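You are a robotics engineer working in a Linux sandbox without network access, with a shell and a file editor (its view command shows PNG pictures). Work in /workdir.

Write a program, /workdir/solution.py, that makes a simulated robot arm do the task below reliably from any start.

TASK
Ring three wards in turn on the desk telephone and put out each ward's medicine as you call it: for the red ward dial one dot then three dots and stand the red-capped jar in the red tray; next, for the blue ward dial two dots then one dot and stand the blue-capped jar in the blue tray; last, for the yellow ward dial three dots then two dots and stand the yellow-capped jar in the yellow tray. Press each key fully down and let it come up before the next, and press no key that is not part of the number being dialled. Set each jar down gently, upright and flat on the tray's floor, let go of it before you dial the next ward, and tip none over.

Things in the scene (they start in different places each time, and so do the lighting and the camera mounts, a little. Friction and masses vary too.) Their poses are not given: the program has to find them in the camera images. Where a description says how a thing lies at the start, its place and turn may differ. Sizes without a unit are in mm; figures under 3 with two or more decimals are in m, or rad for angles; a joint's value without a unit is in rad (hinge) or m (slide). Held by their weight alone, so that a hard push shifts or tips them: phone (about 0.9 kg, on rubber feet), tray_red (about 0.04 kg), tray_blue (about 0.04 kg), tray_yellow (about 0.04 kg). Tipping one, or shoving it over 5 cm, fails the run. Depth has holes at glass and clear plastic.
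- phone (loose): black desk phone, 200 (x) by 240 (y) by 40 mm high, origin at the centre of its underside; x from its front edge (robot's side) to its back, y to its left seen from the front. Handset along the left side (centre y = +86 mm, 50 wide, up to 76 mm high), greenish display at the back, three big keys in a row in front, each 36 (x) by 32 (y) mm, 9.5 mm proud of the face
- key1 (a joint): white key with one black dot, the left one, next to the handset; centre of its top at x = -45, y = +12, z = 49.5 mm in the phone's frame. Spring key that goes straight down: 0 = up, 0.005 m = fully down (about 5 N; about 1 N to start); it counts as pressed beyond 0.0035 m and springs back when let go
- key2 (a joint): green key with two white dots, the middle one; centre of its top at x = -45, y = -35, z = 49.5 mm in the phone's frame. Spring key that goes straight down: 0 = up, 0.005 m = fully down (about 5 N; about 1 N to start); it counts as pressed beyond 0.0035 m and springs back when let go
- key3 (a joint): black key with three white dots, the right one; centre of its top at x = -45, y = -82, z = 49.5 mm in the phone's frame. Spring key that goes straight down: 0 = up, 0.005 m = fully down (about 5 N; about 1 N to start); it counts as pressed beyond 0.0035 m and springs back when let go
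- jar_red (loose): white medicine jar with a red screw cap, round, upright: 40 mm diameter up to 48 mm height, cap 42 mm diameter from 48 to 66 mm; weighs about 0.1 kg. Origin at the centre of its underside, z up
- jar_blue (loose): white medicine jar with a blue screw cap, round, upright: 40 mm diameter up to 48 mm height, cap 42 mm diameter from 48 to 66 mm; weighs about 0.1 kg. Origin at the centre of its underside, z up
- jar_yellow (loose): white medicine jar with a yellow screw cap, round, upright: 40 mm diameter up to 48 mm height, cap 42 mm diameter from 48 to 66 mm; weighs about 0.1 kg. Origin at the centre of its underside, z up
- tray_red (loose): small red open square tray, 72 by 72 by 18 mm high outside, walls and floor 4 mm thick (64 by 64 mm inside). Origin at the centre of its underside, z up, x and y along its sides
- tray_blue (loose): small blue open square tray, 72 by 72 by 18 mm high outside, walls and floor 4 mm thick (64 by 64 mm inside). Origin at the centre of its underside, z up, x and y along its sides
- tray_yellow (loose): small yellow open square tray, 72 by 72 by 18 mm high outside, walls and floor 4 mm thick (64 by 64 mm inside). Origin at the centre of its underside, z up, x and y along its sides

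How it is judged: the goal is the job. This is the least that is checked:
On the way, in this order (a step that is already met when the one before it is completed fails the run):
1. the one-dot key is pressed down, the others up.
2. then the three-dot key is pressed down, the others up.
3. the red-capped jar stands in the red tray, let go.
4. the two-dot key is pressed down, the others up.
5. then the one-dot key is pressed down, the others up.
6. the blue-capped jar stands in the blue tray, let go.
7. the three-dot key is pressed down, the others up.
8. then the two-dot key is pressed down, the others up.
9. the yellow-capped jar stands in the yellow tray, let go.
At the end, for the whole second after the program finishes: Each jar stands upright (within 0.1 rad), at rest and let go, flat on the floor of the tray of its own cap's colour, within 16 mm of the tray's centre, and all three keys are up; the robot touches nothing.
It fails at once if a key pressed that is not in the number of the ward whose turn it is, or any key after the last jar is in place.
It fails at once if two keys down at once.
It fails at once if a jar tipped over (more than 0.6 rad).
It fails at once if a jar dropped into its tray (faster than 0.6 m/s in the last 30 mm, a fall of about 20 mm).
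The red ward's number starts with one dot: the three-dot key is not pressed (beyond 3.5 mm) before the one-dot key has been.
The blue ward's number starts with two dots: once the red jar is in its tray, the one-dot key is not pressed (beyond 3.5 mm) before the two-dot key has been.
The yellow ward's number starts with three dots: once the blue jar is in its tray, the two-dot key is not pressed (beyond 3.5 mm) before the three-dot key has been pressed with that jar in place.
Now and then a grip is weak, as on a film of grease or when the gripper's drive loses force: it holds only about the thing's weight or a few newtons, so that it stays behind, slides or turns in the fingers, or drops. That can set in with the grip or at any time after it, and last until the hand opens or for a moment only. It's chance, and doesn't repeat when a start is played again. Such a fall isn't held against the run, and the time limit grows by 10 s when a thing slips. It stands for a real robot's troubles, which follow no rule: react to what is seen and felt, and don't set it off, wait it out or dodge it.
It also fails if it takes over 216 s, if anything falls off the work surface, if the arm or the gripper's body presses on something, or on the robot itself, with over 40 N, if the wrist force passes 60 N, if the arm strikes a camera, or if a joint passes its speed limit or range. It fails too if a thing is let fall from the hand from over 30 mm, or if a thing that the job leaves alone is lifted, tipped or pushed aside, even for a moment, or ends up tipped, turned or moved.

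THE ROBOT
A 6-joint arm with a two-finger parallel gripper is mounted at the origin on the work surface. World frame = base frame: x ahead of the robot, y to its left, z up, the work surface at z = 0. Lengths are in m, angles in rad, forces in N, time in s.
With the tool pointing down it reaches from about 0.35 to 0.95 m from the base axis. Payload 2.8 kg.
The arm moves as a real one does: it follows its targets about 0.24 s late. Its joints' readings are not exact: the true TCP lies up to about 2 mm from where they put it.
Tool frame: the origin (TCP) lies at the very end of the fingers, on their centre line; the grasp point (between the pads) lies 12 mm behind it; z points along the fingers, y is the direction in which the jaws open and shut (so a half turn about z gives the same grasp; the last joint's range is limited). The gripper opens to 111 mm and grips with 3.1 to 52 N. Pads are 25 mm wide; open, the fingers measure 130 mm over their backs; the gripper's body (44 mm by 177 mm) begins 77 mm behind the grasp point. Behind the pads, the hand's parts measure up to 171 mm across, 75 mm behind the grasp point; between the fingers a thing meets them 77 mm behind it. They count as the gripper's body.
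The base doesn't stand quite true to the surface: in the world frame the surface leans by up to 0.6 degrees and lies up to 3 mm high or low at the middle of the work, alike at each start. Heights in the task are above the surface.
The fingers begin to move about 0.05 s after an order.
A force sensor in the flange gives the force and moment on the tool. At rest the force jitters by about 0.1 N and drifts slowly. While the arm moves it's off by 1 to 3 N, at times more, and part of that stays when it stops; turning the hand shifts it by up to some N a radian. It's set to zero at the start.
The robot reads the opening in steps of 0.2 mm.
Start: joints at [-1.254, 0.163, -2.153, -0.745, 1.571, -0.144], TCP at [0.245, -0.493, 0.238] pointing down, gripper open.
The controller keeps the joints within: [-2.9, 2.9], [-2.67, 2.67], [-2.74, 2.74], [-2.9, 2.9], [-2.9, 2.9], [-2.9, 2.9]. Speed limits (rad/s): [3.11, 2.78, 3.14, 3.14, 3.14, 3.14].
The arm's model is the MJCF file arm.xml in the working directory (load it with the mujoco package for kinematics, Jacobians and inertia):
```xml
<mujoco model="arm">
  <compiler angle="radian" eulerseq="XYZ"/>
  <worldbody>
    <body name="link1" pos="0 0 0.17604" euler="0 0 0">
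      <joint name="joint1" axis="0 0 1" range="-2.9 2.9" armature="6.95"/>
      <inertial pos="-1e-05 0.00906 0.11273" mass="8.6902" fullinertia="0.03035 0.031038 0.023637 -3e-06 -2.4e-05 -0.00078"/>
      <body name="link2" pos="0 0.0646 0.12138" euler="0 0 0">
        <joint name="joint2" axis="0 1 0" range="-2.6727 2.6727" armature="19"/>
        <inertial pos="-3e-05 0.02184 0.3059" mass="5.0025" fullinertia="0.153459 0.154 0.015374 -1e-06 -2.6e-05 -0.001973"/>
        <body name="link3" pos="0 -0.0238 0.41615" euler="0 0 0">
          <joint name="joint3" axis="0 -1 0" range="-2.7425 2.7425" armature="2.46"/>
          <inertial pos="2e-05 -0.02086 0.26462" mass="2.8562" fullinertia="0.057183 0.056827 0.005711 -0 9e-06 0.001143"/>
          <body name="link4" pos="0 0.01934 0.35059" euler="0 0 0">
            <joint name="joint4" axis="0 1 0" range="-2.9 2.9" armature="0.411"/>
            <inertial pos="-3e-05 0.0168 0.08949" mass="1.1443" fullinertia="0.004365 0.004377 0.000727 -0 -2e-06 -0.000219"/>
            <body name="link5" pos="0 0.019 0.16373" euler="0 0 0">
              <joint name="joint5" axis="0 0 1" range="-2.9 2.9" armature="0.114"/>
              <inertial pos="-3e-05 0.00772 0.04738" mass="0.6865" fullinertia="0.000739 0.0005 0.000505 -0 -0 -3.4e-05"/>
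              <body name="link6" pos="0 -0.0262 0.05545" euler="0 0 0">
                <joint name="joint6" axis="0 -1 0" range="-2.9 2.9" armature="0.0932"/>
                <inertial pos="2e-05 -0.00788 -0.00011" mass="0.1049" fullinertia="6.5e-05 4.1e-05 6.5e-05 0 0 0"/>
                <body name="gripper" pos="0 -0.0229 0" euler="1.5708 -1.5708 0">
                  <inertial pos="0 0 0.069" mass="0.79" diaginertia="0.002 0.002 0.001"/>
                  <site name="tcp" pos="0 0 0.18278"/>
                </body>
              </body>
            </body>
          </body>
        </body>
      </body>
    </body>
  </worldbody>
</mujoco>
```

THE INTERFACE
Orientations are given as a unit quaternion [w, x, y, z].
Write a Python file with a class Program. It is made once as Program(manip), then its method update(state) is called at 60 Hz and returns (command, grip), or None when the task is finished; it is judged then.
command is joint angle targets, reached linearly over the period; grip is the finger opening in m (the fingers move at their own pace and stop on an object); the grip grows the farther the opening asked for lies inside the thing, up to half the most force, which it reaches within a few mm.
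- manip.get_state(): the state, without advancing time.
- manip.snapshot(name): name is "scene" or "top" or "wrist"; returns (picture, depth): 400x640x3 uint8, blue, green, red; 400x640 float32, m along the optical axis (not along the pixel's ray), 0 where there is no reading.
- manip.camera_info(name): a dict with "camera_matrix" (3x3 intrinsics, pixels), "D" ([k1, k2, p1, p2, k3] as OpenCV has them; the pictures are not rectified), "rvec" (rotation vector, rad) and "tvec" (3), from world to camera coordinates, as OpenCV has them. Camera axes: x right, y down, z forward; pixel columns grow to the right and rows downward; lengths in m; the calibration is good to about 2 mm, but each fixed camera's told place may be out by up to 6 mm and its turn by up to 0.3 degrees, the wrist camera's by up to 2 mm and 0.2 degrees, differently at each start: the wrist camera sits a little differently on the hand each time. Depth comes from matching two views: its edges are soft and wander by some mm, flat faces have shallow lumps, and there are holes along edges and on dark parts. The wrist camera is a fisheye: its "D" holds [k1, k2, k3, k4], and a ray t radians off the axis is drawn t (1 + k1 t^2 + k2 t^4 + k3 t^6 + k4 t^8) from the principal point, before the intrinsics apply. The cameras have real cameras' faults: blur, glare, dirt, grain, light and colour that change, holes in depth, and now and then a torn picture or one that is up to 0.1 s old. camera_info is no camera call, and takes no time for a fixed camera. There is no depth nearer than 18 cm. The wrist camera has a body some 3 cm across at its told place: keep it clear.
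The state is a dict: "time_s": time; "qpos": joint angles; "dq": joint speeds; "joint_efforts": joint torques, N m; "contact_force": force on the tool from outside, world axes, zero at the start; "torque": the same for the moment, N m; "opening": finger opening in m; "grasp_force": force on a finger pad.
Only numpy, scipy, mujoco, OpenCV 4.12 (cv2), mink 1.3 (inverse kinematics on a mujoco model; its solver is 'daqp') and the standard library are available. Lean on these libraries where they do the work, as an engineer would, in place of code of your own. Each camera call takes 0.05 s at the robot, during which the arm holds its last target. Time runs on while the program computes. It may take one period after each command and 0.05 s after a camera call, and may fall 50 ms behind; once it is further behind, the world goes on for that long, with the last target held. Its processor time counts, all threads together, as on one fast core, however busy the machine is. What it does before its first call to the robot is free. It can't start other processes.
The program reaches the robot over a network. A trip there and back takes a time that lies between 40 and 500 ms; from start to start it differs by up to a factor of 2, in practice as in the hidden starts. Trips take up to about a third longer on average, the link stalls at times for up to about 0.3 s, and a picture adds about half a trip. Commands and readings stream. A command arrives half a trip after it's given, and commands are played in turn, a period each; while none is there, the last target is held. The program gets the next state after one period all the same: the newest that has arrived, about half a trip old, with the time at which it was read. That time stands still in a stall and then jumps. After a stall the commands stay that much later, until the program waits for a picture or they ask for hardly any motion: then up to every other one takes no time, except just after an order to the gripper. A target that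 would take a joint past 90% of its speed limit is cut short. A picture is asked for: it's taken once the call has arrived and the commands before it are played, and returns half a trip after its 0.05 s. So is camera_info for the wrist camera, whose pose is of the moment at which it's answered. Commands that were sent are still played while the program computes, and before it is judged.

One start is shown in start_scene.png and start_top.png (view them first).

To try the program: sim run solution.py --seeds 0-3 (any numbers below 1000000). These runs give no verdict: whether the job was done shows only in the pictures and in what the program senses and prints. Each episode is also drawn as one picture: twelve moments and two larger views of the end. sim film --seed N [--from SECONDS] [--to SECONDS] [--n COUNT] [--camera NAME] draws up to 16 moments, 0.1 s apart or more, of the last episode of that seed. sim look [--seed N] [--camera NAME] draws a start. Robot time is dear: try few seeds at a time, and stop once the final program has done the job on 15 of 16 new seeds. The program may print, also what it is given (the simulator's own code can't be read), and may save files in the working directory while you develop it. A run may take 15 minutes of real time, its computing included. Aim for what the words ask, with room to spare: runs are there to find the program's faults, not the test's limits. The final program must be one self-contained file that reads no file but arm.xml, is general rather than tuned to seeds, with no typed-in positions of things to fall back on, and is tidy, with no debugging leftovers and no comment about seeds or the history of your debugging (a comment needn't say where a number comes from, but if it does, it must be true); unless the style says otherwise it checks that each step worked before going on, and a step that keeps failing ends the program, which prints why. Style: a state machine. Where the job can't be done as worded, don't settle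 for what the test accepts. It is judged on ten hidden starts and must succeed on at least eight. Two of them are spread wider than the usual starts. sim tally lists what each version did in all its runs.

```bash
cd /workdir; ls -la; sim --help; nproc; cat arm.xml | head -5
```

View /workdir/start_scene.png

View /workdir/start_top.png

```text
total 584
drwxr-xr-x  3 agent agent   4096 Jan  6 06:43 .
drwxr-xr-x 23 root  root    4096 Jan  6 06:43 ..
-rw-r--r--  1 agent agent   2086 Jan  1  1970 arm.xml
drwxr-xr-x  2 agent agent   4096 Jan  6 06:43 pics
-rw-r--r--  1 agent agent 271977 Jan  1  1970 start_scene.png
-rw-r--r--  1 agent agent 305816 Jan  1  1970 start_top.png
usage: sim [-h] {run,look,film,tally} ...

positional arguments:
  {run,look,film,tally}

options:
  -h, --help            show this help message and exit
4
<mujoco model="arm">
  <compiler angle="radian" eulerseq="XYZ"/>
  <worldbody>
    <body name="link1" pos="0 0 0.17604" euler="0 0 0">
      <joint name="joint1" axis="0 0 1" range="-2.9 2.9" armature="6.95"/>
```

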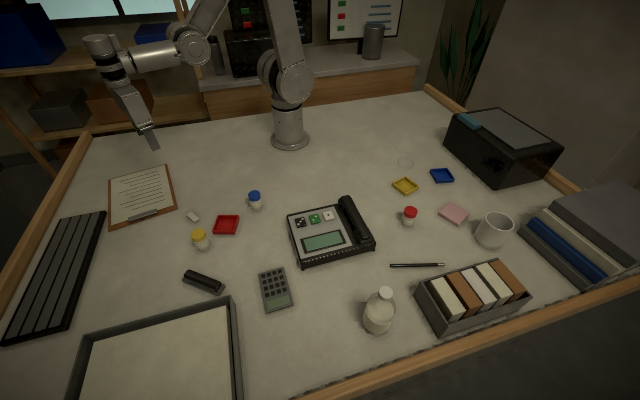

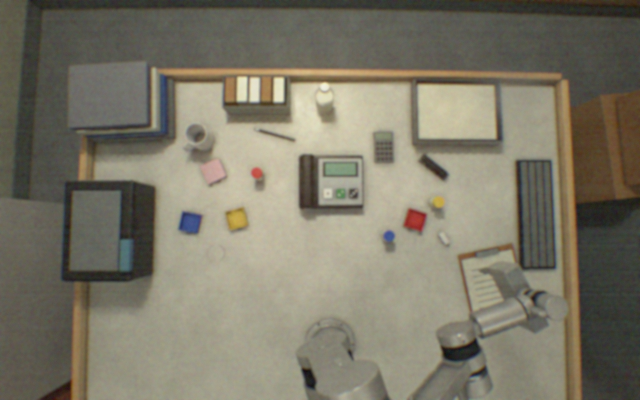

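```bash
cd /workdir; for c in run look film tally; do sim $c --help; done; ls pics; sim tally; python3 -c "import mujoco,cv2,scipy;print(mujoco.__version__,cv2.__version__,scipy.__version__)"; python3 -c "import matplotlib"
```

```bash
cd /workdir; for s in 1 2 3 4 5 6; do sim look --seed $s --camera top; done; sim look --seed 1 --camera wrist; ls pics
```

```text
usage: sim run [-h] [--seeds SEEDS] [--film] program

positional arguments:
  program

options:
  -h, --help     show this help message and exit
  --seeds SEEDS
  --film
usage: sim look [-h] [--seed SEED] [--camera CAMERA]

options:
  -h, --help       show this help message and exit
  --seed SEED
  --camera CAMERA
usage: sim film [-h] [--seed SEED] [--from START] [--to STOP] [--n N]
                [--camera CAMERA]

options:
  -h, --help       show this help message and exit
  --seed SEED
  --from START
  --to STOP
  --n N
  --camera CAMERA
usage: sim tally [-h] [program]

positional arguments:
  program

options:
  -h, --help  show this help message and exit
no runs yet
3.10.0 4.12.0 1.16.1
Traceback (most recent call last):
  File "<string>", line 1, in <module>
    import matplotlib
ModuleNotFoundError: No module named 'matplotlib'
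```

```text
picture: /workdir/pics/look_1.png
picture: /workdir/pics/look_2.png
picture: /workdir/pics/look_3.png
picture: /workdir/pics/look_4.png
picture: /workdir/pics/look_5.png
picture: /workdir/pics/look_6.png
picture: /workdir/pics/look_7.png
look_1.png
look_2.png
look_3.png
look_4.png
look_5.png
look_6.png
look_7.png
```

```bash
cd /workdir; python3 -c "
import cv2,numpy as np
im=[cv2.imread(f'pics/look_{i}.png') for i in range(1,7)]
print(im[0].shape)
cv2.imwrite('m.png',np.vstack([np.hstack(im[i:i+2]) for i in (0,2,4)]))"
```

View /workdir/m.png

View /workdir/pics/look_7.png

```text
(400, 640, 3)
```

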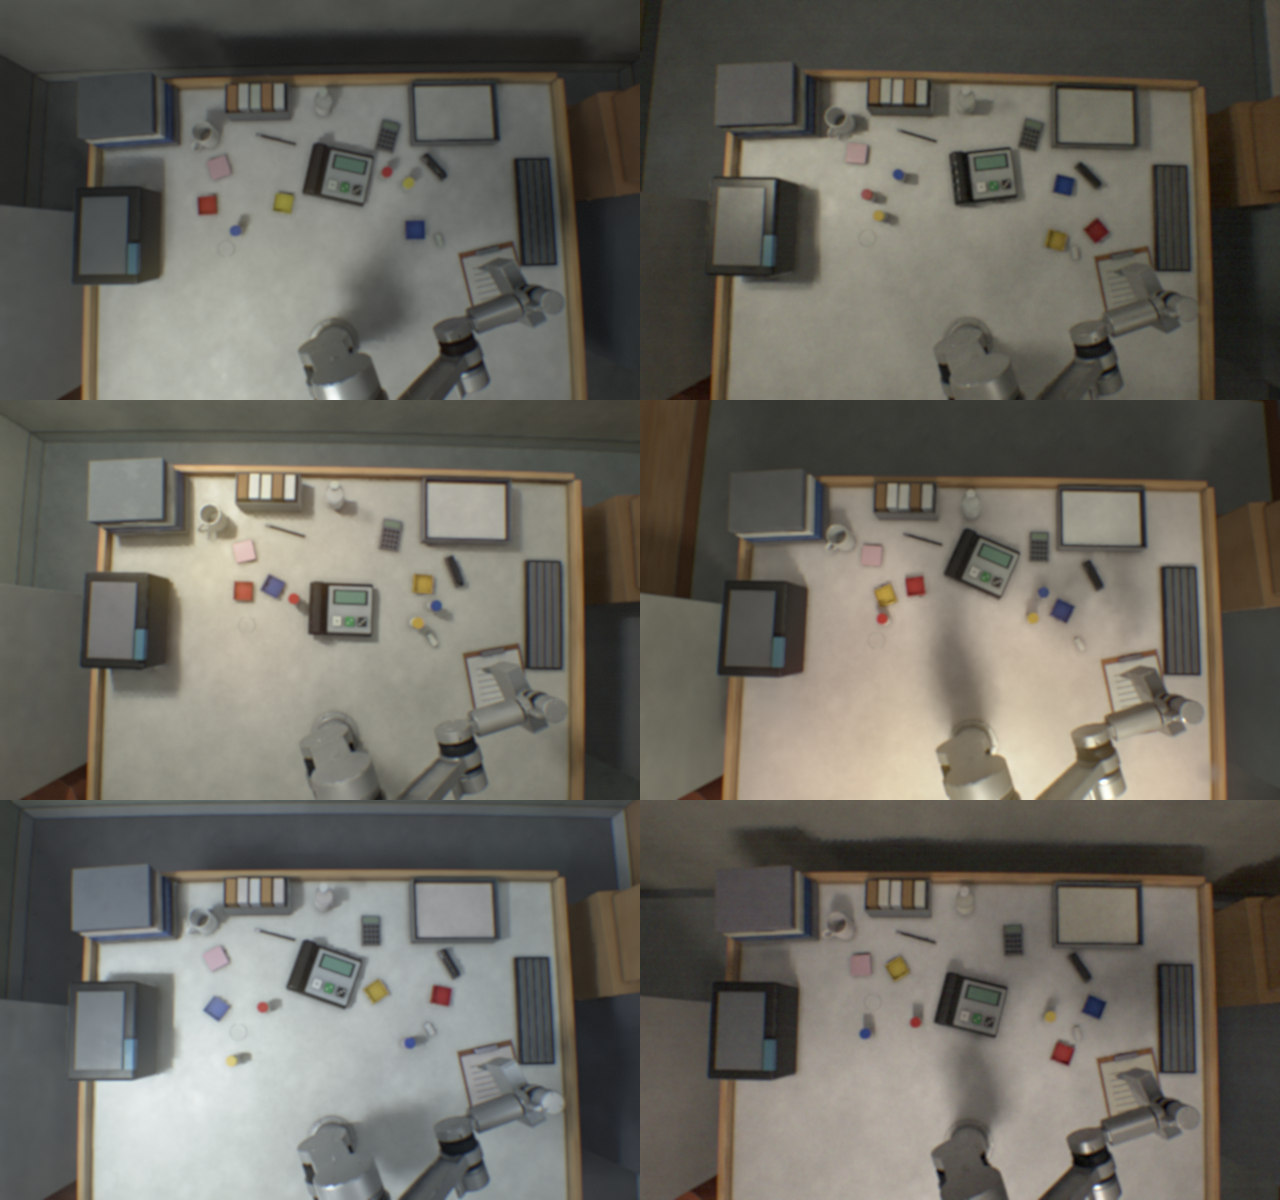

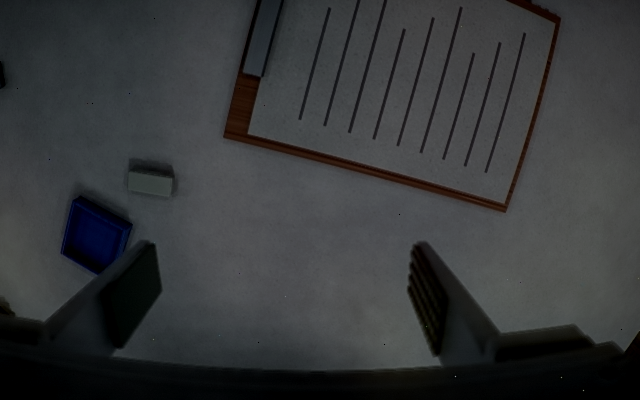

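```bash
cd /workdir; mkdir -p data; cat > probe0.py <<'E'
import pickle,numpy as np,time,os
class Program:
    def __init__(s,m): s.m=m
    def update(s,st):
        d={'st':st}
        for c in ('top','scene','wrist'):
            t=s.m.get_state()['time_s']
            d[c]=(s.m.snapshot(c),s.m.camera_info(c))
            print(c,t,s.m.get_state()['time_s'],d[c][1])
        print(st)
        n=len(os.listdir('/workdir/data'))
        pickle.dump(d,open(f'/workdir/data/p0_{n}.pkl','wb'))
        return None
E
sim run probe0.py --seeds 1; ls data
cat > k.py <<'E'
import mujoco,numpy as np,pickle,cv2
np.set_printoptions(precision=4,suppress=True)
m=mujoco.MjModel.from_xml_path('arm.xml');d=mujoco.MjData(m)
D=pickle.load(open('data/p0_0.pkl','rb'))
d.qpos[:]=D['st']['qpos'];mujoco.mj_forward(m,d)
R=d.site_xmat[0].reshape(3,3);p=d.site_xpos[0];print(p,R,d.xpos)
for c in ('top','scene','wrist'):
    i=D[c][1];Rc=cv2.Rodrigues(np.array(i['rvec']))[0];pc=-Rc.T@np.array(i['tvec']);print(c,pc,Rc.T)
print(R.T@(pc-p),R.T@Rc.T)
out=[]
for c in ('top','scene','wrist'):
    im,dp=D[c][0]
    lo,hi=np.percentile(dp[dp>0],[2,98]);print(lo,hi)
    v=cv2.applyColorMap(np.uint8(np.clip((dp-lo)/(hi-lo),0,1)*255),cv2.COLORMAP_TURBO);v[dp==0]=0
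    out.append(np.hstack([im,v]))
cv2.imwrite('m.png',np.vstack(out))
E
python3 k.py
```

View /workdir/m.png

```text
seed 1: ran (2.55 s)
  peaks (forces smoothed over 0.04 s; joint_speed as a share of its limit): {'wrist_N': 0.02, 'joint_speed': 0.0}
  printed:
    top 0.0 0.2417 {'camera_matrix': array([[335.14285714,   0.        , 330.92857143],
           [  0.        , 335.14285714, 207.21428571],
           [  0.        ,   0.        ,   1.        ]]), 'D': array([-0.0305,  0.    ,  0.    ,  0.    ,  0.    ]), 'rvec': array([ 2.15676871, -2.2012372 ,  0.0784376 ]), 'tvec': array([0.01884544, 0.50487943, 1.25011577])}
    scene 0.2417 0.5833 {'camera_matrix': array([[276.77777778,   0.        , 319.5       ],
           [  0.        , 276.77777778, 199.5       ],
           [  0.        ,   0.        ,   1.        ]]), 'D': array([0.0016, 0.    , 0.    , 0.    , 0.    ]), 'rvec': array([ 1.97078503,  1.42626373, -0.58206565]), 'tvec': array([-0.1737094 , -0.29492361,  1.29105817])}
    wrist 0.5833 1.1583 {'camera_matrix': array([[419.3,   0. , 319.5],
           [  0. , 419. , 199.5],
           [  0. ,   0. ,   1. ]]), 'D': array([-0.012,  0.   ,  0.   ,  0.   ]), 'rvec': array([-0.69692513,  2.97168019,  0.40729833]), 'tvec': array([-0.01525872,  0.49429233,  0.55399833])}
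    {'time_s': 0.0, 'qpos': array([-1.25439828,  0.16308481, -2.15382825, -0.74449965,  1.57080193,
           -0.14439454]), 'dq': array([-8.68933465e-05,  8.78870002e-05, -5.80935887e-04, -8.62534986e-04,
            5.30071700e-04,  6.24890569e-04]), 'joint_efforts': array([ 2.62967633e-02, -2.27307414e+01,  1.66348171e+01, -4.37341522e+00,
            1.27951306e-02,  1.00101240e-02]), 'contact_force': array([0., 0., 0.]), 'torque': array([0.00787259, 0.00524809, 0.00296648]), 'grasp_force': 0.0, 'opening': 0.110952}
1 run
p0_0.pkl
[ 0.2444 -0.4922  0.2378] [[ 0.4447 -0.8957 -0.0005]
 [-0.8957 -0.4447  0.0015]
 [-0.0016 -0.0002 -1.    ]] [[ 0.      0.      0.    ]
 [ 0.      0.      0.176 ]
 [ 0.0614  0.0201  0.2974]
 [ 0.0598 -0.0515  0.708 ]
 [ 0.1583 -0.2902  0.4701]
 [ 0.2273 -0.4399  0.4698]
 [ 0.2445 -0.4925  0.4435]
 [ 0.2445 -0.4925  0.4206]]
top [0.4067 0.0024 1.2856] [[-0.0202 -0.9968  0.0776]
 [-0.9998  0.0206  0.0048]
 [-0.0064 -0.0775 -0.997 ]]
scene [ 1.119  -0.1979  0.7019] [[ 0.3166  0.6705 -0.671 ]
 [ 0.9485 -0.2161  0.2315]
 [ 0.0102 -0.7097 -0.7044]]
wrist [ 0.2644 -0.5667  0.4005] [[-0.8957 -0.4282 -0.1198]
 [-0.4446  0.8627  0.241 ]
 [ 0.0002  0.2691 -0.9631]]
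[ 0.0753  0.0152 -0.1628] [[-0.     -0.9635 -0.2676]
 [ 1.     -0.0002  0.0004]
 [-0.0004 -0.2676  0.9635]]
0.7485565948486328 2.0702927017211916
0.5708373045921326 2.488502712249756
0.35393154859542847 0.4609246730804443
```

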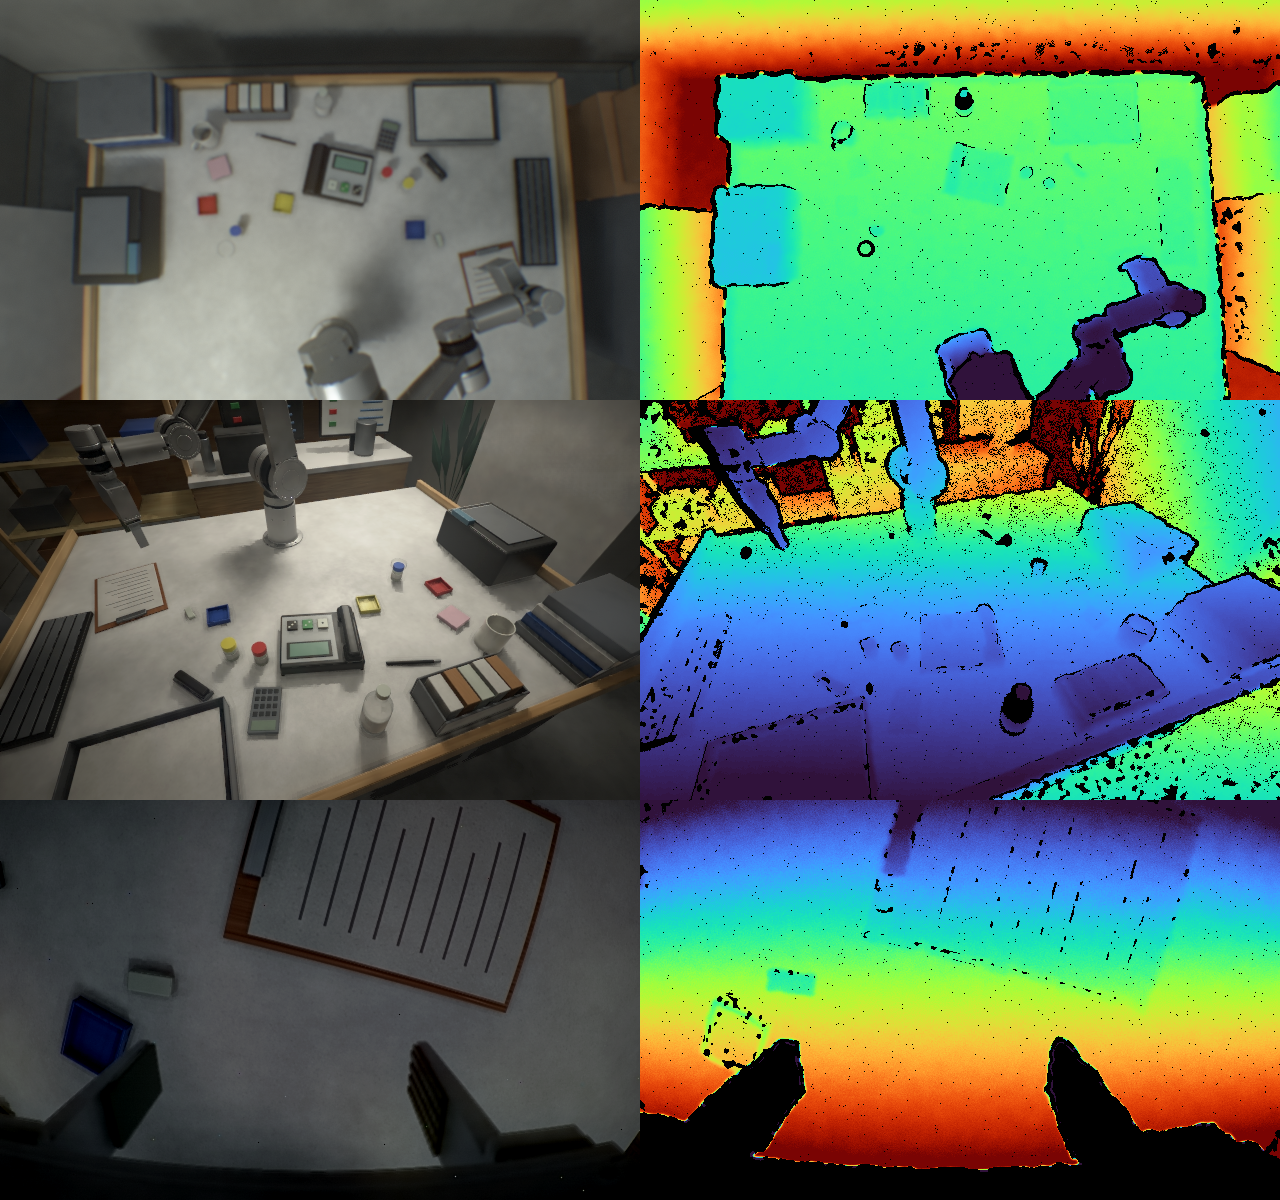

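```bash
cd /workdir; sed -i "s/for c in ('top','scene','wrist'):/for c in ('top','scene'):/; /print(/d" probe0.py; sim run probe0.py --seeds 2-13 | grep seed; ls data
cat > k2.py <<'E'
import mujoco,numpy as np,mink,time
np.set_printoptions(precision=3,suppress=True)
m=mujoco.MjModel.from_xml_path('arm.xml');c=mink.Configuration(m)
t=mink.FrameTask('tcp','site',1,1,lm_damping=1e-6);lim=[mink.ConfigurationLimit(m)]
for z in (.04,.08,.15,.25):
  for r in (.33,.36,.38,.4,.45,.6,.8,.9):
    c.update(np.array([0,0.163,-2.153,-0.745,1.571,0]))
    R=np.diag([1.,-1,-1])
    t.set_target(mink.SE3.from_rotation_and_translation(mink.SO3.from_matrix(R),np.array([r,0,z])))
    t0=time.time()
    for i in range(50): c.integrate_inplace(mink.solve_ik(c,[t],1,'daqp',1e-4,limits=lim),1)
    print(z,r,c.q,np.linalg.norm(t.compute_error(c)).round(4),round((time.time()-t0)/50*1e3,2))
E
python3 k2.py
```

```text
seed 2: ran (2.04 s)
seed 3: ran (1.85 s)
seed 4: ran (1.91 s)
seed 5: ran (2.38 s)
seed 6: ran (1.99 s)
seed 7: ran (1.87 s)
seed 8: ran (2.05 s)
seed 9: ran (2.02 s)
seed 10: ran (1.92 s)
seed 11: ran (1.98 s)
seed 12: ran (1.91 s)
seed 13: ran (2.16 s)
p0_0.pkl
p0_1.pkl
p0_10.pkl
p0_11.pkl
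p0_12.pkl
p0_2.pkl
p0_3.pkl
p0_4.pkl
p0_5.pkl
p0_6.pkl
p0_7.pkl
p0_8.pkl
p0_9.pkl
0.04 0.33 [-0.205  0.815 -2.743 -1.977  1.568 -0.205] 0.0583 0.13
0.04 0.36 [-0.204  0.779 -2.743 -1.945  1.569 -0.204] 0.0294 0.12
0.04 0.38 [-0.204  0.762 -2.743 -1.932  1.57  -0.204] 0.01 0.12
0.04 0.4 [-0.199  0.736 -2.714 -1.879  1.571 -0.199] 0.0 0.11
0.04 0.45 [-0.177  0.683 -2.57  -1.681  1.571 -0.177] 0.0 0.12
0.04 0.6 [-0.132  0.727 -2.128 -1.285  1.571 -0.132] 0.0 0.11
0.04 0.8 [-0.099  0.969 -1.442 -0.84   1.571 -0.099] 0.0 0.12
0.04 0.9 [-0.088  1.166 -0.977 -0.571  1.571 -0.088] 0.0 0.11
0.08 0.33 [-0.205  0.436 -2.743 -1.593  1.568 -0.205] 0.0593 0.12
0.08 0.36 [-0.204  0.481 -2.743 -1.645  1.569 -0.204] 0.0305 0.12
0.08 0.38 [-0.204  0.502 -2.743 -1.671  1.57  -0.204] 0.0112 0.12
0.08 0.4 [-0.199  0.507 -2.718 -1.654  1.571 -0.199] 0.0 0.11
0.08 0.45 [-0.177  0.504 -2.572 -1.506  1.571 -0.177] 0.0 0.11
0.08 0.6 [-0.132  0.62  -2.13  -1.18   1.571 -0.132] 0.0 0.11
0.08 0.8 [-0.099  0.899 -1.444 -0.772  1.571 -0.099] 0.0 0.11
0.08 0.9 [-0.088  1.106 -0.979 -0.513  1.571 -0.088] 0.0 0.11
0.15 0.33 [-0.225 -0.091 -2.743 -1.071  1.57  -0.225] 0.0311 0.12
0.15 0.36 [-0.218  0.031 -2.743 -1.2    1.57  -0.218] 0.0078 0.12
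0.15 0.38 [-0.21   0.084 -2.716 -1.228  1.571 -0.21 ] 0.0 0.11
0.15 0.4 [-0.199  0.122 -2.663 -1.215  1.571 -0.199] 0.0 0.11
0.15 0.45 [-0.177  0.209 -2.53  -1.168  1.571 -0.177] 0.0 0.11
0.15 0.6 [-0.132  0.447 -2.102 -0.978  1.571 -0.132] 0.0 0.12
0.15 0.8 [-0.099  0.789 -1.42  -0.638  1.571 -0.099] 0.0 0.11
0.15 0.9 [-0.088  1.016 -0.95  -0.395  1.571 -0.088] 0.0 0.11
0.25 0.33 [-0.242 -0.499 -2.612 -0.542  1.571 -0.242] 0.0 0.11
0.25 0.36 [-0.222 -0.381 -2.565 -0.614  1.571 -0.222] 0.0 0.11
0.25 0.38 [-0.21  -0.31  -2.529 -0.649  1.571 -0.21 ] 0.0 0.11
0.25 0.4 [-0.199 -0.244 -2.491 -0.676  1.571 -0.199] 0.0 0.11
0.25 0.45 [-0.177 -0.099 -2.384 -0.714  1.571 -0.177] 0.0 0.11
0.25 0.6 [-0.132  0.247 -1.998 -0.675  1.571 -0.132] 0.0 0.11
0.25 0.8 [-0.099  0.665 -1.326 -0.42   1.571 -0.099] 0.0 0.11
0.25 0.9 [-0.088  0.927 -0.831 -0.187  1.571 -0.088] 0.0 0.11
```

```bash
cd /workdir; cat > v0.py <<'E'
import numpy as np,cv2,pickle,glob
np.set_printoptions(precision=4,suppress=True,linewidth=150)
class View:
    def __init__(s,im,dp,info,fish):
        s.im,s.dp,s.fish=im,dp,fish
        s.K=np.array(info['camera_matrix'],float);s.D=np.array(info['D'],float)
        s.rv=np.array(info['rvec'],float);s.tv=np.array(info['tvec'],float)
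        s.R=cv2.Rodrigues(s.rv)[0];s.o=-s.R.T@s.tv
        px=np.stack(np.meshgrid(np.arange(640.),np.arange(400.)),-1).reshape(-1,1,2)
        n=(cv2.fisheye.undistortPoints if fish else cv2.undistortPoints)(px,s.K,s.D).reshape(400,640,2)
        s.rays=np.dstack([n,np.ones((400,640))])@s.R
        s.P=s.o+s.rays*dp[...,None]
    def proj(s,P):
        f=cv2.fisheye.projectPoints if s.fish else cv2.projectPoints
        return f(P.reshape(-1,1,3),s.rv,s.tv,s.K,s.D)[0].reshape(P.shape[:-1]+(2,)).astype(np.float32)
def plane(v,lim=.015):
    P=v.P;r=np.hypot(P[...,0],P[...,1])
    Q=P[(v.dp>0)&(P[...,0]>.2)&(P[...,0]<.8)&(abs(P[...,1])<.5)&(abs(P[...,2])<.04)][::5]
    A=np.c_[Q[:,:2],np.ones(len(Q))];c=np.array([0,0,np.median(Q[:,2])])
    for t in (.015,.008,.005,.004):
        k=abs(A@c-Q[:,2])<t;c=np.linalg.lstsq(A[k],Q[k,2],rcond=None)[0]
    return c,np.std((A@c-Q[:,2])[k])
if __name__=='__main__':
  rows=[]
  for i in range(13):
    D=pickle.load(open(f'data/p0_{i}.pkl','rb'));row=[]
    for c in ('top','scene'):
        v=View(*D[c][0],D[c][1],False);pl,sd=plane(v);print(i,c,pl,pl@[.55,0,1],round(sd,4))
        if c=='top':
            h=v.P[...,2]-v.P[...,:2]@pl[:2]-pl[2]
            hv=cv2.applyColorMap(np.uint8(np.clip((h+.01)/.1,0,1)*255),cv2.COLORMAP_TURBO);hv[v.dp==0]=0
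            row=np.hstack([cv2.resize(x[70:300,150:490],None,fx=2,fy=2,interpolation=0) for x in (v.im,hv)])
    rows.append(row)
  cv2.imwrite('m.png',np.vstack(rows[6:10]))
  cv2.imwrite('m2.png',np.vstack([np.hstack([r[:,:680] for r in rows[i:i+2]]) for i in (10,11)]))
E
python3 v0.py
```

View /workdir/m.png

```text
0 top [-0.0047  0.0088  0.0009] -0.0016216406787090709 0.0021
0 scene [-0.0031  0.0071 -0.0006] -0.002339513640730441 0.002
1 top [-0.0036  0.0004  0.0012] -0.0007519588914926953 0.0021
1 scene [-0.002   0.0013 -0.0019] -0.0030196911266876935 0.002
2 top [0.0004 0.0029 0.0115] 0.011670327054836751 0.0021
2 scene [-0.0026  0.0085  0.0013] -0.0001039613781367158 0.002
3 top [-0.0039  0.0042 -0.0004] -0.002527083415032195 0.0021
3 scene [-0.0053  0.0046  0.0136] 0.010659550123809416 0.002
4 top [-0.0027  0.0037  0.0049] 0.0034463926118392875 0.0021
4 scene [-0.0054  0.0022  0.0101] 0.00713229751047274 0.0019
5 top [-0.0007 -0.0002  0.004 ] 0.0035962455303536287 0.0021
5 scene [-0.0015  0.0039  0.0037] 0.0028882836224663035 0.0019
6 top [0.0017 0.0023 0.0067] 0.007659414690929366 0.0021
6 scene [-0.0069  0.0049  0.0095] 0.00568875428164063 0.0019
7 top [-0.0037  0.004  -0.0012] -0.0032118841128876336 0.0021
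7 scene [-0.0014 -0.0002  0.0041] 0.0032956595672538175 0.002
8 top [-0.0032  0.003   0.0009] -0.0008531466927726701 0.0021
8 scene [-0.0025  0.0074  0.0064] 0.005036155590572761 0.002
9 top [-0.0043  0.007   0.0145] 0.012146032793160984 0.0021
9 scene [-0.0012  0.0052  0.0047] 0.004054755203475616 0.0019
10 top [-0.0063  0.0037  0.0148] 0.01140718480700443 0.0021
10 scene [-0.0069  0.0036  0.0017] -0.0021143429369569933 0.002
11 top [-0.0001  0.0069 -0.0094] -0.009514658135735645 0.0021
11 scene [-0.0014  0.0014 -0.0005] -0.0013206472867264667 0.002
12 top [0.0013 0.0035 0.0023] 0.0030344702401083473 0.0021
12 scene [-0.0005  0.0019  0.0011] 0.0008580426339941104 0.002
```

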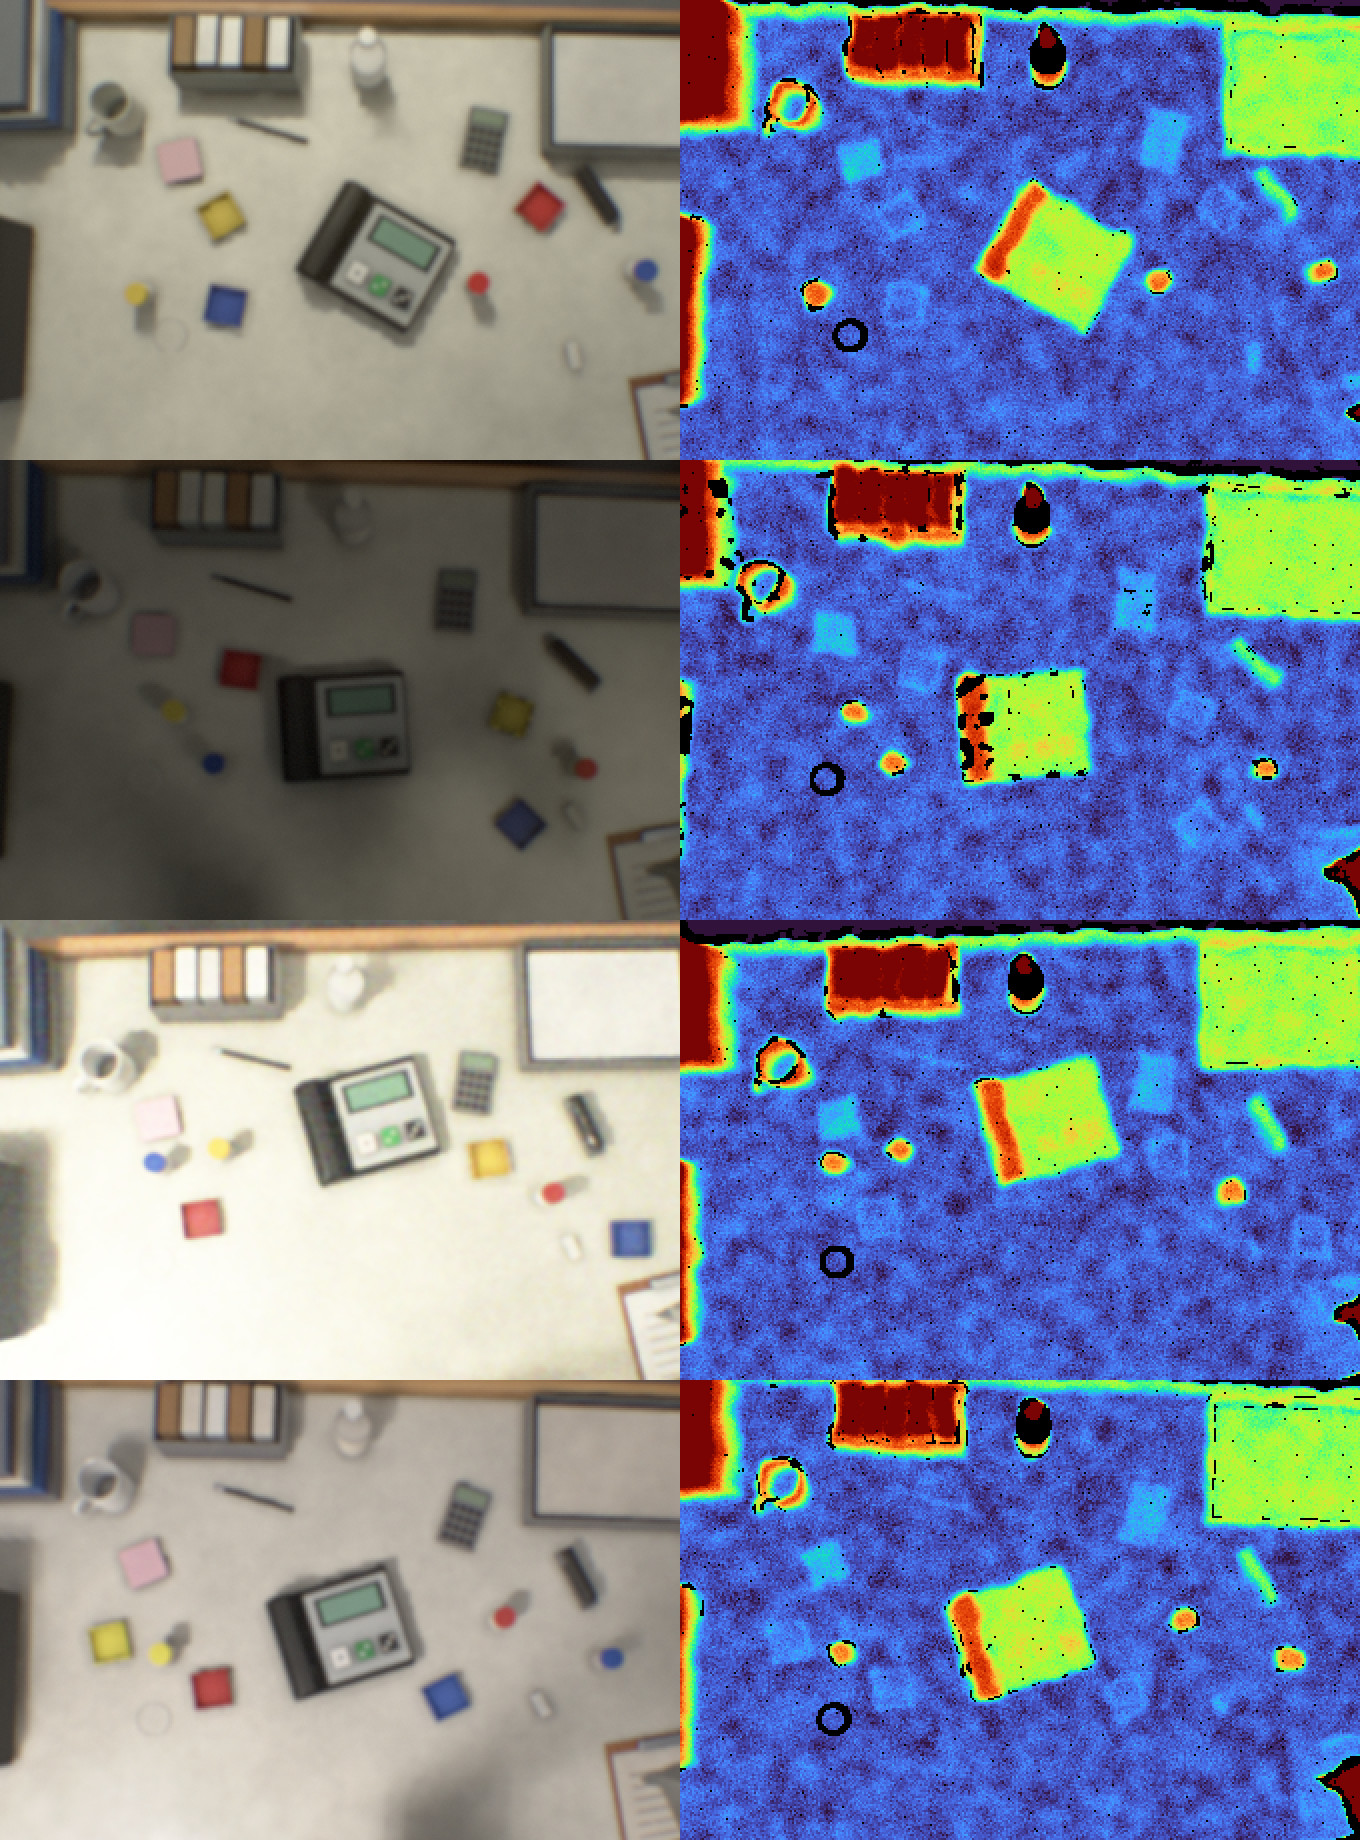

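```bash
cd /workdir; cat > base.py <<'E'
import cv2
import mink
import mujoco
import numpy as np
from scipy import ndimage

cv2.setNumThreads(1)
DT = 1 / 60
HUES = {"red": (0, 22), "yellow": (52, 17), "blue": (225, 28)}
CELL = 0.005
MAP_LOW = np.array([0.10, -0.80])
MAP_SHAPE = (190, 320)

def heading(a): return np.array([np.cos(a), np.sin(a)])
def rot2(a): return np.array([[np.cos(a), -np.sin(a)], [np.sin(a), np.cos(a)]])

class View:
    _rays = {}
    def __init__(self, picture, depth, info, fisheye):
        self.lens = cv2.fisheye if fisheye else cv2
        self.K, self.D, self.rvec, self.tvec = (np.array(info[k], float) for k in ("camera_matrix", "D", "rvec", "tvec"))
        rot = cv2.Rodrigues(self.rvec)[0]
        self.origin = -rot.T @ self.tvec
        key = self.K.tobytes()
        if key not in self._rays:
            pixels = np.indices(depth.shape, float)[::-1].reshape(2, -1).T.copy()
            flat = self.lens.undistortPoints(pixels[:, None], self.K, self.D).reshape(*depth.shape, 2)
            self._rays[key] = np.dstack([flat, np.ones(depth.shape)])
        self.rays = self._rays[key] @ rot
        self.valid = depth > 0
        self.points = self.origin + self.rays * depth[..., None]
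        self.picture = picture
        self.plane = self._fit_desk()
        self.height = self.points[..., 2] - self.desk_z(self.points[..., :2])
        desk = self.valid & (np.abs(self.height) < 0.004)
        white = np.median(picture[desk][::7], axis=0)
        self.balanced = (cv2.GaussianBlur(picture, (3, 3), 0) / white).astype(np.float32)
        self.hsv = cv2.cvtColor(self.balanced, cv2.COLOR_BGR2HSV)
    def _fit_desk(self):
        p = self.points[self.valid][::11]
        p = p[(np.abs(p[:, 2]) < 0.025) & (p[:, 0] > 0.15) & (p[:, 0] < 0.85) & (np.abs(p[:, 1]) < 0.65)]
        a = np.c_[p[:, :2], np.ones(len(p))]
        plane = np.array([0, 0, np.median(p[:, 2])])
        for band in (0.010, 0.006, 0.004, 0.004):
            near = np.abs(a @ plane - p[:, 2]) < band
            plane = np.linalg.lstsq(a[near], p[near, 2], rcond=None)[0]
        return plane
    def desk_z(self, xy): return np.asarray(xy) @ self.plane[:2] + self.plane[2]
    def colour_mask(self, colour):
        hue, tol = HUES[colour]
        off = np.abs((self.hsv[..., 0] - hue + 180) % 360 - 180)
        return (off < tol) & (self.hsv[..., 1] > 0.33) & (self.hsv[..., 2] > 0.1)
    def on_level(self, mask, height):
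        rays = self.rays[mask]
        n = np.array([-self.plane[0], -self.plane[1], 1])
        t = (self.plane[2] + height - self.origin @ n) / (rays @ n)
        return (self.origin + rays * t[:, None])[:, :2]
    def project(self, p):
        return self.lens.projectPoints(p.reshape(-1, 1, 3), self.rvec, self.tvec, self.K, self.D)[0].reshape(*p.shape[:-1], 2).astype(np.float32)
    def height_map(self):
        ij = np.round((self.points[self.valid][:, :2] - MAP_LOW) / CELL).astype(int)
        inside = np.all((ij >= 0) & (ij < MAP_SHAPE), axis=1)
        grid = np.full(MAP_SHAPE, -1.0)
        np.maximum.at(grid, tuple(ij[inside].T), self.height[self.valid][inside])
        nearest = ndimage.distance_transform_edt(grid == -1, return_distances=False, return_indices=True)
        return cv2.medianBlur(grid[tuple(nearest)].astype(np.float32), 3)

def blobs(v,c):
    n,lab,st,_=cv2.connectedComponentsWithStats(v.colour_mask(c).astype(np.uint8))
    for i in range(1,n):
        if st[i,4]<25: continue
        m=lab==i
        if not (m&v.valid).any(): continue
        h=np.median(v.height[m&v.valid]);xy=v.on_level(m,h)
        (c0,wh,a)=cv2.minAreaRect(xy.astype(np.float32)*1000)
        yield xy.mean(0),h,wh,np.median(v.hsv[m],0)

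def rough_phone(hm):
    g=np.clip(hm,0,.08);best=(1e9,)
    u=(np.indices((49,49)).transpose(1,2,0)-24)*.005*1.0
    u=(np.indices((69,69)).transpose(1,2,0)-34)*CELL
    for yaw in np.radians(np.arange(-180,180,6)):
        x,y=np.moveaxis(u@rot2(yaw),-1,0)
        t=.04*((abs(x)<.1)&(abs(y)<.12))+.03*((abs(x)<.095)&(abs(y-.086)<.025))
        r=cv2.matchTemplate(g,t.astype(np.float32),cv2.TM_SQDIFF)
        s,_,loc,_=cv2.minMaxLoc(r)
        if s<best[0]: best=(s,MAP_LOW+(np.array(loc[::-1])+34)*CELL,yaw)
    return best
E
cat > t0.py <<'E'
from base import *
import pickle,time
np.set_printoptions(precision=3,suppress=True,linewidth=150)
for i in range(13):
    D=pickle.load(open(f'data/p0_{i}.pkl','rb'))
    t=time.time();v=View(*D['top'][0],D['top'][1],False);t1=time.time()
    print('==',i+1,rough_phone(v.height_map()),t1-t,time.time()-t1)
    for c in HUES:
        for xy,h,wh,hsv in blobs(v,c):
            if .15<xy[0]<.9 and abs(xy[1])<.7 and max(wh)<120 and min(wh)>20 and h<.09: print(c,xy,'r%.3f h%.3f'%(np.hypot(*xy),h),np.round(wh),hsv)
E
python3 t0.py
```

```text
== 1 (0.29561519622802734, array([ 0.63 , -0.015]), np.float64(-0.20943951023931956)) 0.10351252555847168 0.16101741790771484
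red [ 0.63 -0.2 ] r0.661 h0.063 [33. 34.] [356.678   0.542   0.893]
red [0.525 0.483] r0.713 h0.006 [69. 72.] [7.499 0.639 0.9  ]
yellow [ 0.589 -0.28 ] r0.652 h0.061 [33. 34.] [55.387  0.485  0.986]
yellow [0.528 0.192] r0.562 h0.005 [69. 72.] [53.94   0.55   0.986]
blue [ 0.414 -0.313] r0.519 h0.006 [70. 65.] [227.135   0.556   0.662]
blue [0.424 0.36 ] r0.556 h0.062 [30. 26.] [229.018   0.45    0.993]
== 2 (0.3583517074584961, array([ 0.485, -0.02 ]), np.float64(0.0)) 0.05485939979553223 0.1557598114013672
red [0.544 0.359] r0.652 h0.005 [71. 66.] [11.098  0.551  1.108]
red [0.515 0.157] r0.539 h0.062 [33. 33.] [3.569 0.539 1.158]
yellow [ 0.588 -0.329] r0.674 h0.007 [70. 73.] [42.739  0.549  0.987]
yellow [ 0.437 -0.3  ] r0.530 h0.061 [33. 33.] [43.762  0.511  1.127]
blue [0.559 0.24 ] r0.608 h0.004 [36. 48.] [237.142   0.346   1.007]
blue [ 0.501 -0.368] r0.622 h0.061 [33. 33.] [226.553   0.532   0.895]
== 3 (0.2728462219238281, array([ 0.635, -0.045]), np.float64(0.10471975511965978)) 0.041548967361450195 0.1543745994567871
red [0.549 0.375] r0.665 h0.061 [30. 29.] [357.135   0.398   1.03 ]
red [ 0.431 -0.487] r0.650 h0.005 [73. 71.] [6.596 0.657 0.652]
yellow [0.474 0.331] r0.578 h0.060 [29. 33.] [46.173  0.483  1.189]
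yellow [ 0.393 -0.33 ] r0.513 h0.005 [75. 68.] [46.624  0.584  0.811]
blue [0.82 0.6 ] r1.016 h0.064 [ 34. 109.] [221.512   0.357   0.414]
blue [0.625 0.265] r0.679 h0.060 [33. 33.] [226.512   0.545   0.931]
blue [ 0.605 -0.364] r0.706 h0.005 [69. 67.] [226.504   0.64    0.664]
== 4 (0.2539706230163574, array([ 0.68 , -0.025]), np.float64(-0.4188790204786391)) 0.035956382751464844 0.15930390357971191
red [0.594 0.232] r0.637 h0.004 [70. 69.] [1.48  0.604 0.758]
red [0.464 0.341] r0.575 h0.063 [37. 37.] [3.363 0.552 0.966]
yellow [0.554 0.347] r0.654 h0.007 [74. 70.] [48.334  0.553  0.91 ]
yellow [ 0.471 -0.213] r0.517 h0.063 [33. 33.] [50.064  0.485  1.011]
blue [ 0.567 -0.253] r0.621 h0.062 [30. 33.] [225.978   0.478   0.709]
blue [ 0.506 -0.338] r0.608 h0.004 [65. 65.] [230.773   0.463   0.615]
== 5 (0.2633357048034668, array([0.625, 0.02 ]), np.float64(-0.3141592653589793)) 0.04041433334350586 0.15575551986694336
red [ 0.538 -0.425] r0.685 h0.005 [73. 69.] [357.595   0.608   0.705]
red [0.498 0.245] r0.555 h0.062 [33. 29.] [3.455 0.508 0.994]
yellow [ 0.557 -0.175] r0.584 h0.003 [68. 73.] [45.275  0.542  0.867]
yellow [0.309 0.357] r0.472 h0.063 [25. 25.] [45.655  0.393  1.243]
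blue [0.784 0.603] r0.989 h0.057 [26. 26.] [225.331   0.351   0.612]
blue [0.493 0.42 ] r0.648 h0.002 [34. 44.] [229.746   0.346   0.966]
blue [ 0.361 -0.285] r0.460 h0.061 [33. 33.] [228.809   0.495   0.799]
== 6 (0.2481389045715332, array([ 0.52, -0.01]), np.float64(-0.20943951023931956)) 0.034659624099731445 0.15523743629455566
red [0.453 0.192] r0.492 h0.059 [33. 36.] [350.167   0.571   0.902]
red [ 0.343 -0.355] r0.494 h0.006 [71. 69.] [3.658 0.604 0.765]
yellow [0.657 0.276] r0.712 h0.005 [74. 69.] [49.16   0.573  0.902]
yellow [ 0.479 -0.297] r0.564 h0.057 [33. 34.] [49.348  0.48   1.007]
blue [ 0.52  -0.479] r0.707 h0.005 [69. 69.] [225.434   0.595   0.555]
blue [0.41  0.375] r0.555 h0.060 [33. 38.] [225.802   0.55    0.832]
== 7 (0.2432084083557129, array([ 0.54 , -0.005]), np.float64(-0.5235987755982988)) 0.03983306884765625 0.15965652465820312
red [ 0.643 -0.314] r0.715 h0.004 [69. 71.] [2.022 0.634 0.874]
red [ 0.492 -0.191] r0.527 h0.062 [36. 32.] [4.669 0.569 1.019]
yellow [0.61 0.29] r0.675 h0.006 [70. 67.] [49.04   0.521  1.038]
yellow [0.454 0.422] r0.620 h0.068 [34. 33.] [49.692  0.502  1.132]
blue [ 0.523 -0.493] r0.718 h0.062 [35. 36.] [227.338   0.538   0.899]
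blue [0.438 0.275] r0.518 h0.004 [67. 66.] [228.48    0.563   0.848]
== 8 (0.22006988525390625, array([0.52 , 0.025]), np.float64(0.10471975511965978)) 0.035392045974731445 0.157639741897583
red [0.625 0.223] r0.664 h0.005 [76. 70.] [2.448 0.7   0.773]
red [ 0.451 -0.425] r0.619 h0.059 [30. 38.] [6.712 0.561 1.093]
yellow [ 0.552 -0.3  ] r0.628 h0.005 [71. 70.] [52.478  0.592  0.86 ]
yellow [0.539 0.334] r0.634 h0.061 [39. 33.] [53.146  0.53   1.04 ]
blue [0.444 0.257] r0.513 h0.063 [33. 36.] [226.969   0.59    0.797]
blue [ 0.344 -0.316] r0.468 h0.006 [62. 60.] [231.227   0.436   0.875]
== 9 (0.26108551025390625, array([ 0.66, -0.01]), np.float64(0.20943951023931956)) 0.03716087341308594 0.16113543510437012
red [ 0.507 -0.351] r0.617 h0.061 [37. 30.] [5.502 0.502 0.889]
red [0.48  0.311] r0.572 h0.005 [63. 66.] [355.117   0.427   0.93 ]
yellow [0.606 0.263] r0.661 h0.063 [32. 29.] [53.599  0.419  1.033]
yellow [ 0.581 -0.245] r0.631 h0.003 [69. 74.] [45.853  0.514  0.947]
blue [0.884 0.608] r1.073 h0.074 [113.  21.] [221.221   0.353   0.453]
blue [0.8   0.603] r1.002 h0.075 [21. 46.] [223.677   0.38    0.529]
blue [0.584 0.385] r0.700 h0.062 [30. 26.] [226.16    0.476   0.991]
blue [ 0.419 -0.516] r0.664 h0.004 [67. 62.] [226.235   0.477   0.729]
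== 10 (0.2525906562805176, array([0.52 , 0.035]), np.float64(0.3141592653589793)) 0.0430300235748291 0.15777182579040527
red [ 0.558 -0.268] r0.619 h0.060 [31. 37.] [356.452   0.516   0.889]
red [0.413 0.275] r0.496 h0.005 [67. 68.] [358.278   0.554   0.878]
yellow [0.496 0.473] r0.685 h0.007 [67. 69.] [57.7    0.518  1.032]
yellow [0.475 0.358] r0.595 h0.060 [33. 36.] [59.589  0.466  1.175]
blue [ 0.487 -0.468] r0.676 h0.062 [33. 37.] [225.19    0.54    0.776]
blue [ 0.407 -0.171] r0.442 h0.005 [66. 67.] [225.407   0.573   0.824]
== 11 (0.24591064453125, array([0.52 , 0.045]), np.float64(-0.5235987755982988)) 0.036063194274902344 0.16372108459472656
yellow [0.381 0.262] r0.462 h0.004 [61. 58.] [56.946  0.384  0.73 ]
blue [0.54  0.329] r0.632 h0.006 [62. 58.] [225.072   0.445   0.725]
blue [0.388 0.48 ] r0.617 h0.061 [32. 34.] [224.395   0.474   0.814]
== 12 (0.28160715103149414, array([0.545, 0.12 ]), np.float64(-0.3141592653589793)) 0.03596138954162598 0.15980029106140137
red [ 0.677 -0.192] r0.704 h0.004 [71. 70.] [355.587   0.565   0.895]
red [ 0.535 -0.147] r0.555 h0.062 [30. 37.] [358.066   0.535   1.017]
yellow [ 0.447 -0.444] r0.630 h0.005 [64. 65.] [55.406  0.376  1.293]
yellow [0.399 0.323] r0.514 h0.066 [33. 36.] [51.425  0.497  1.138]
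blue [0.629 0.359] r0.724 h0.005 [69. 71.] [226.984   0.559   0.815]
blue [0.397 0.452] r0.601 h0.060 [33. 37.] [225.999   0.55    0.92 ]
== 13 (0.24361419677734375, array([0.6  , 0.005]), np.float64(-0.3141592653589793)) 0.03675580024719238 0.1579289436340332
red [ 0.673 -0.234] r0.713 h0.006 [70. 68.] [354.408   0.554   0.793]
yellow [ 0.504 -0.262] r0.567 h0.005 [69. 70.] [47.165  0.519  0.864]
yellow [0.372 0.287] r0.470 h0.066 [26. 22.] [46.546  0.359  1.207]
blue [0.889 0.606] r1.076 h0.066 [34. 23.] [218.215   0.352   0.472]
blue [0.55  0.384] r0.671 h0.062 [26. 26.] [224.393   0.364   1.134]
blue [ 0.523 -0.401] r0.659 h0.004 [70. 66.] [222.529   0.569   0.724]
```

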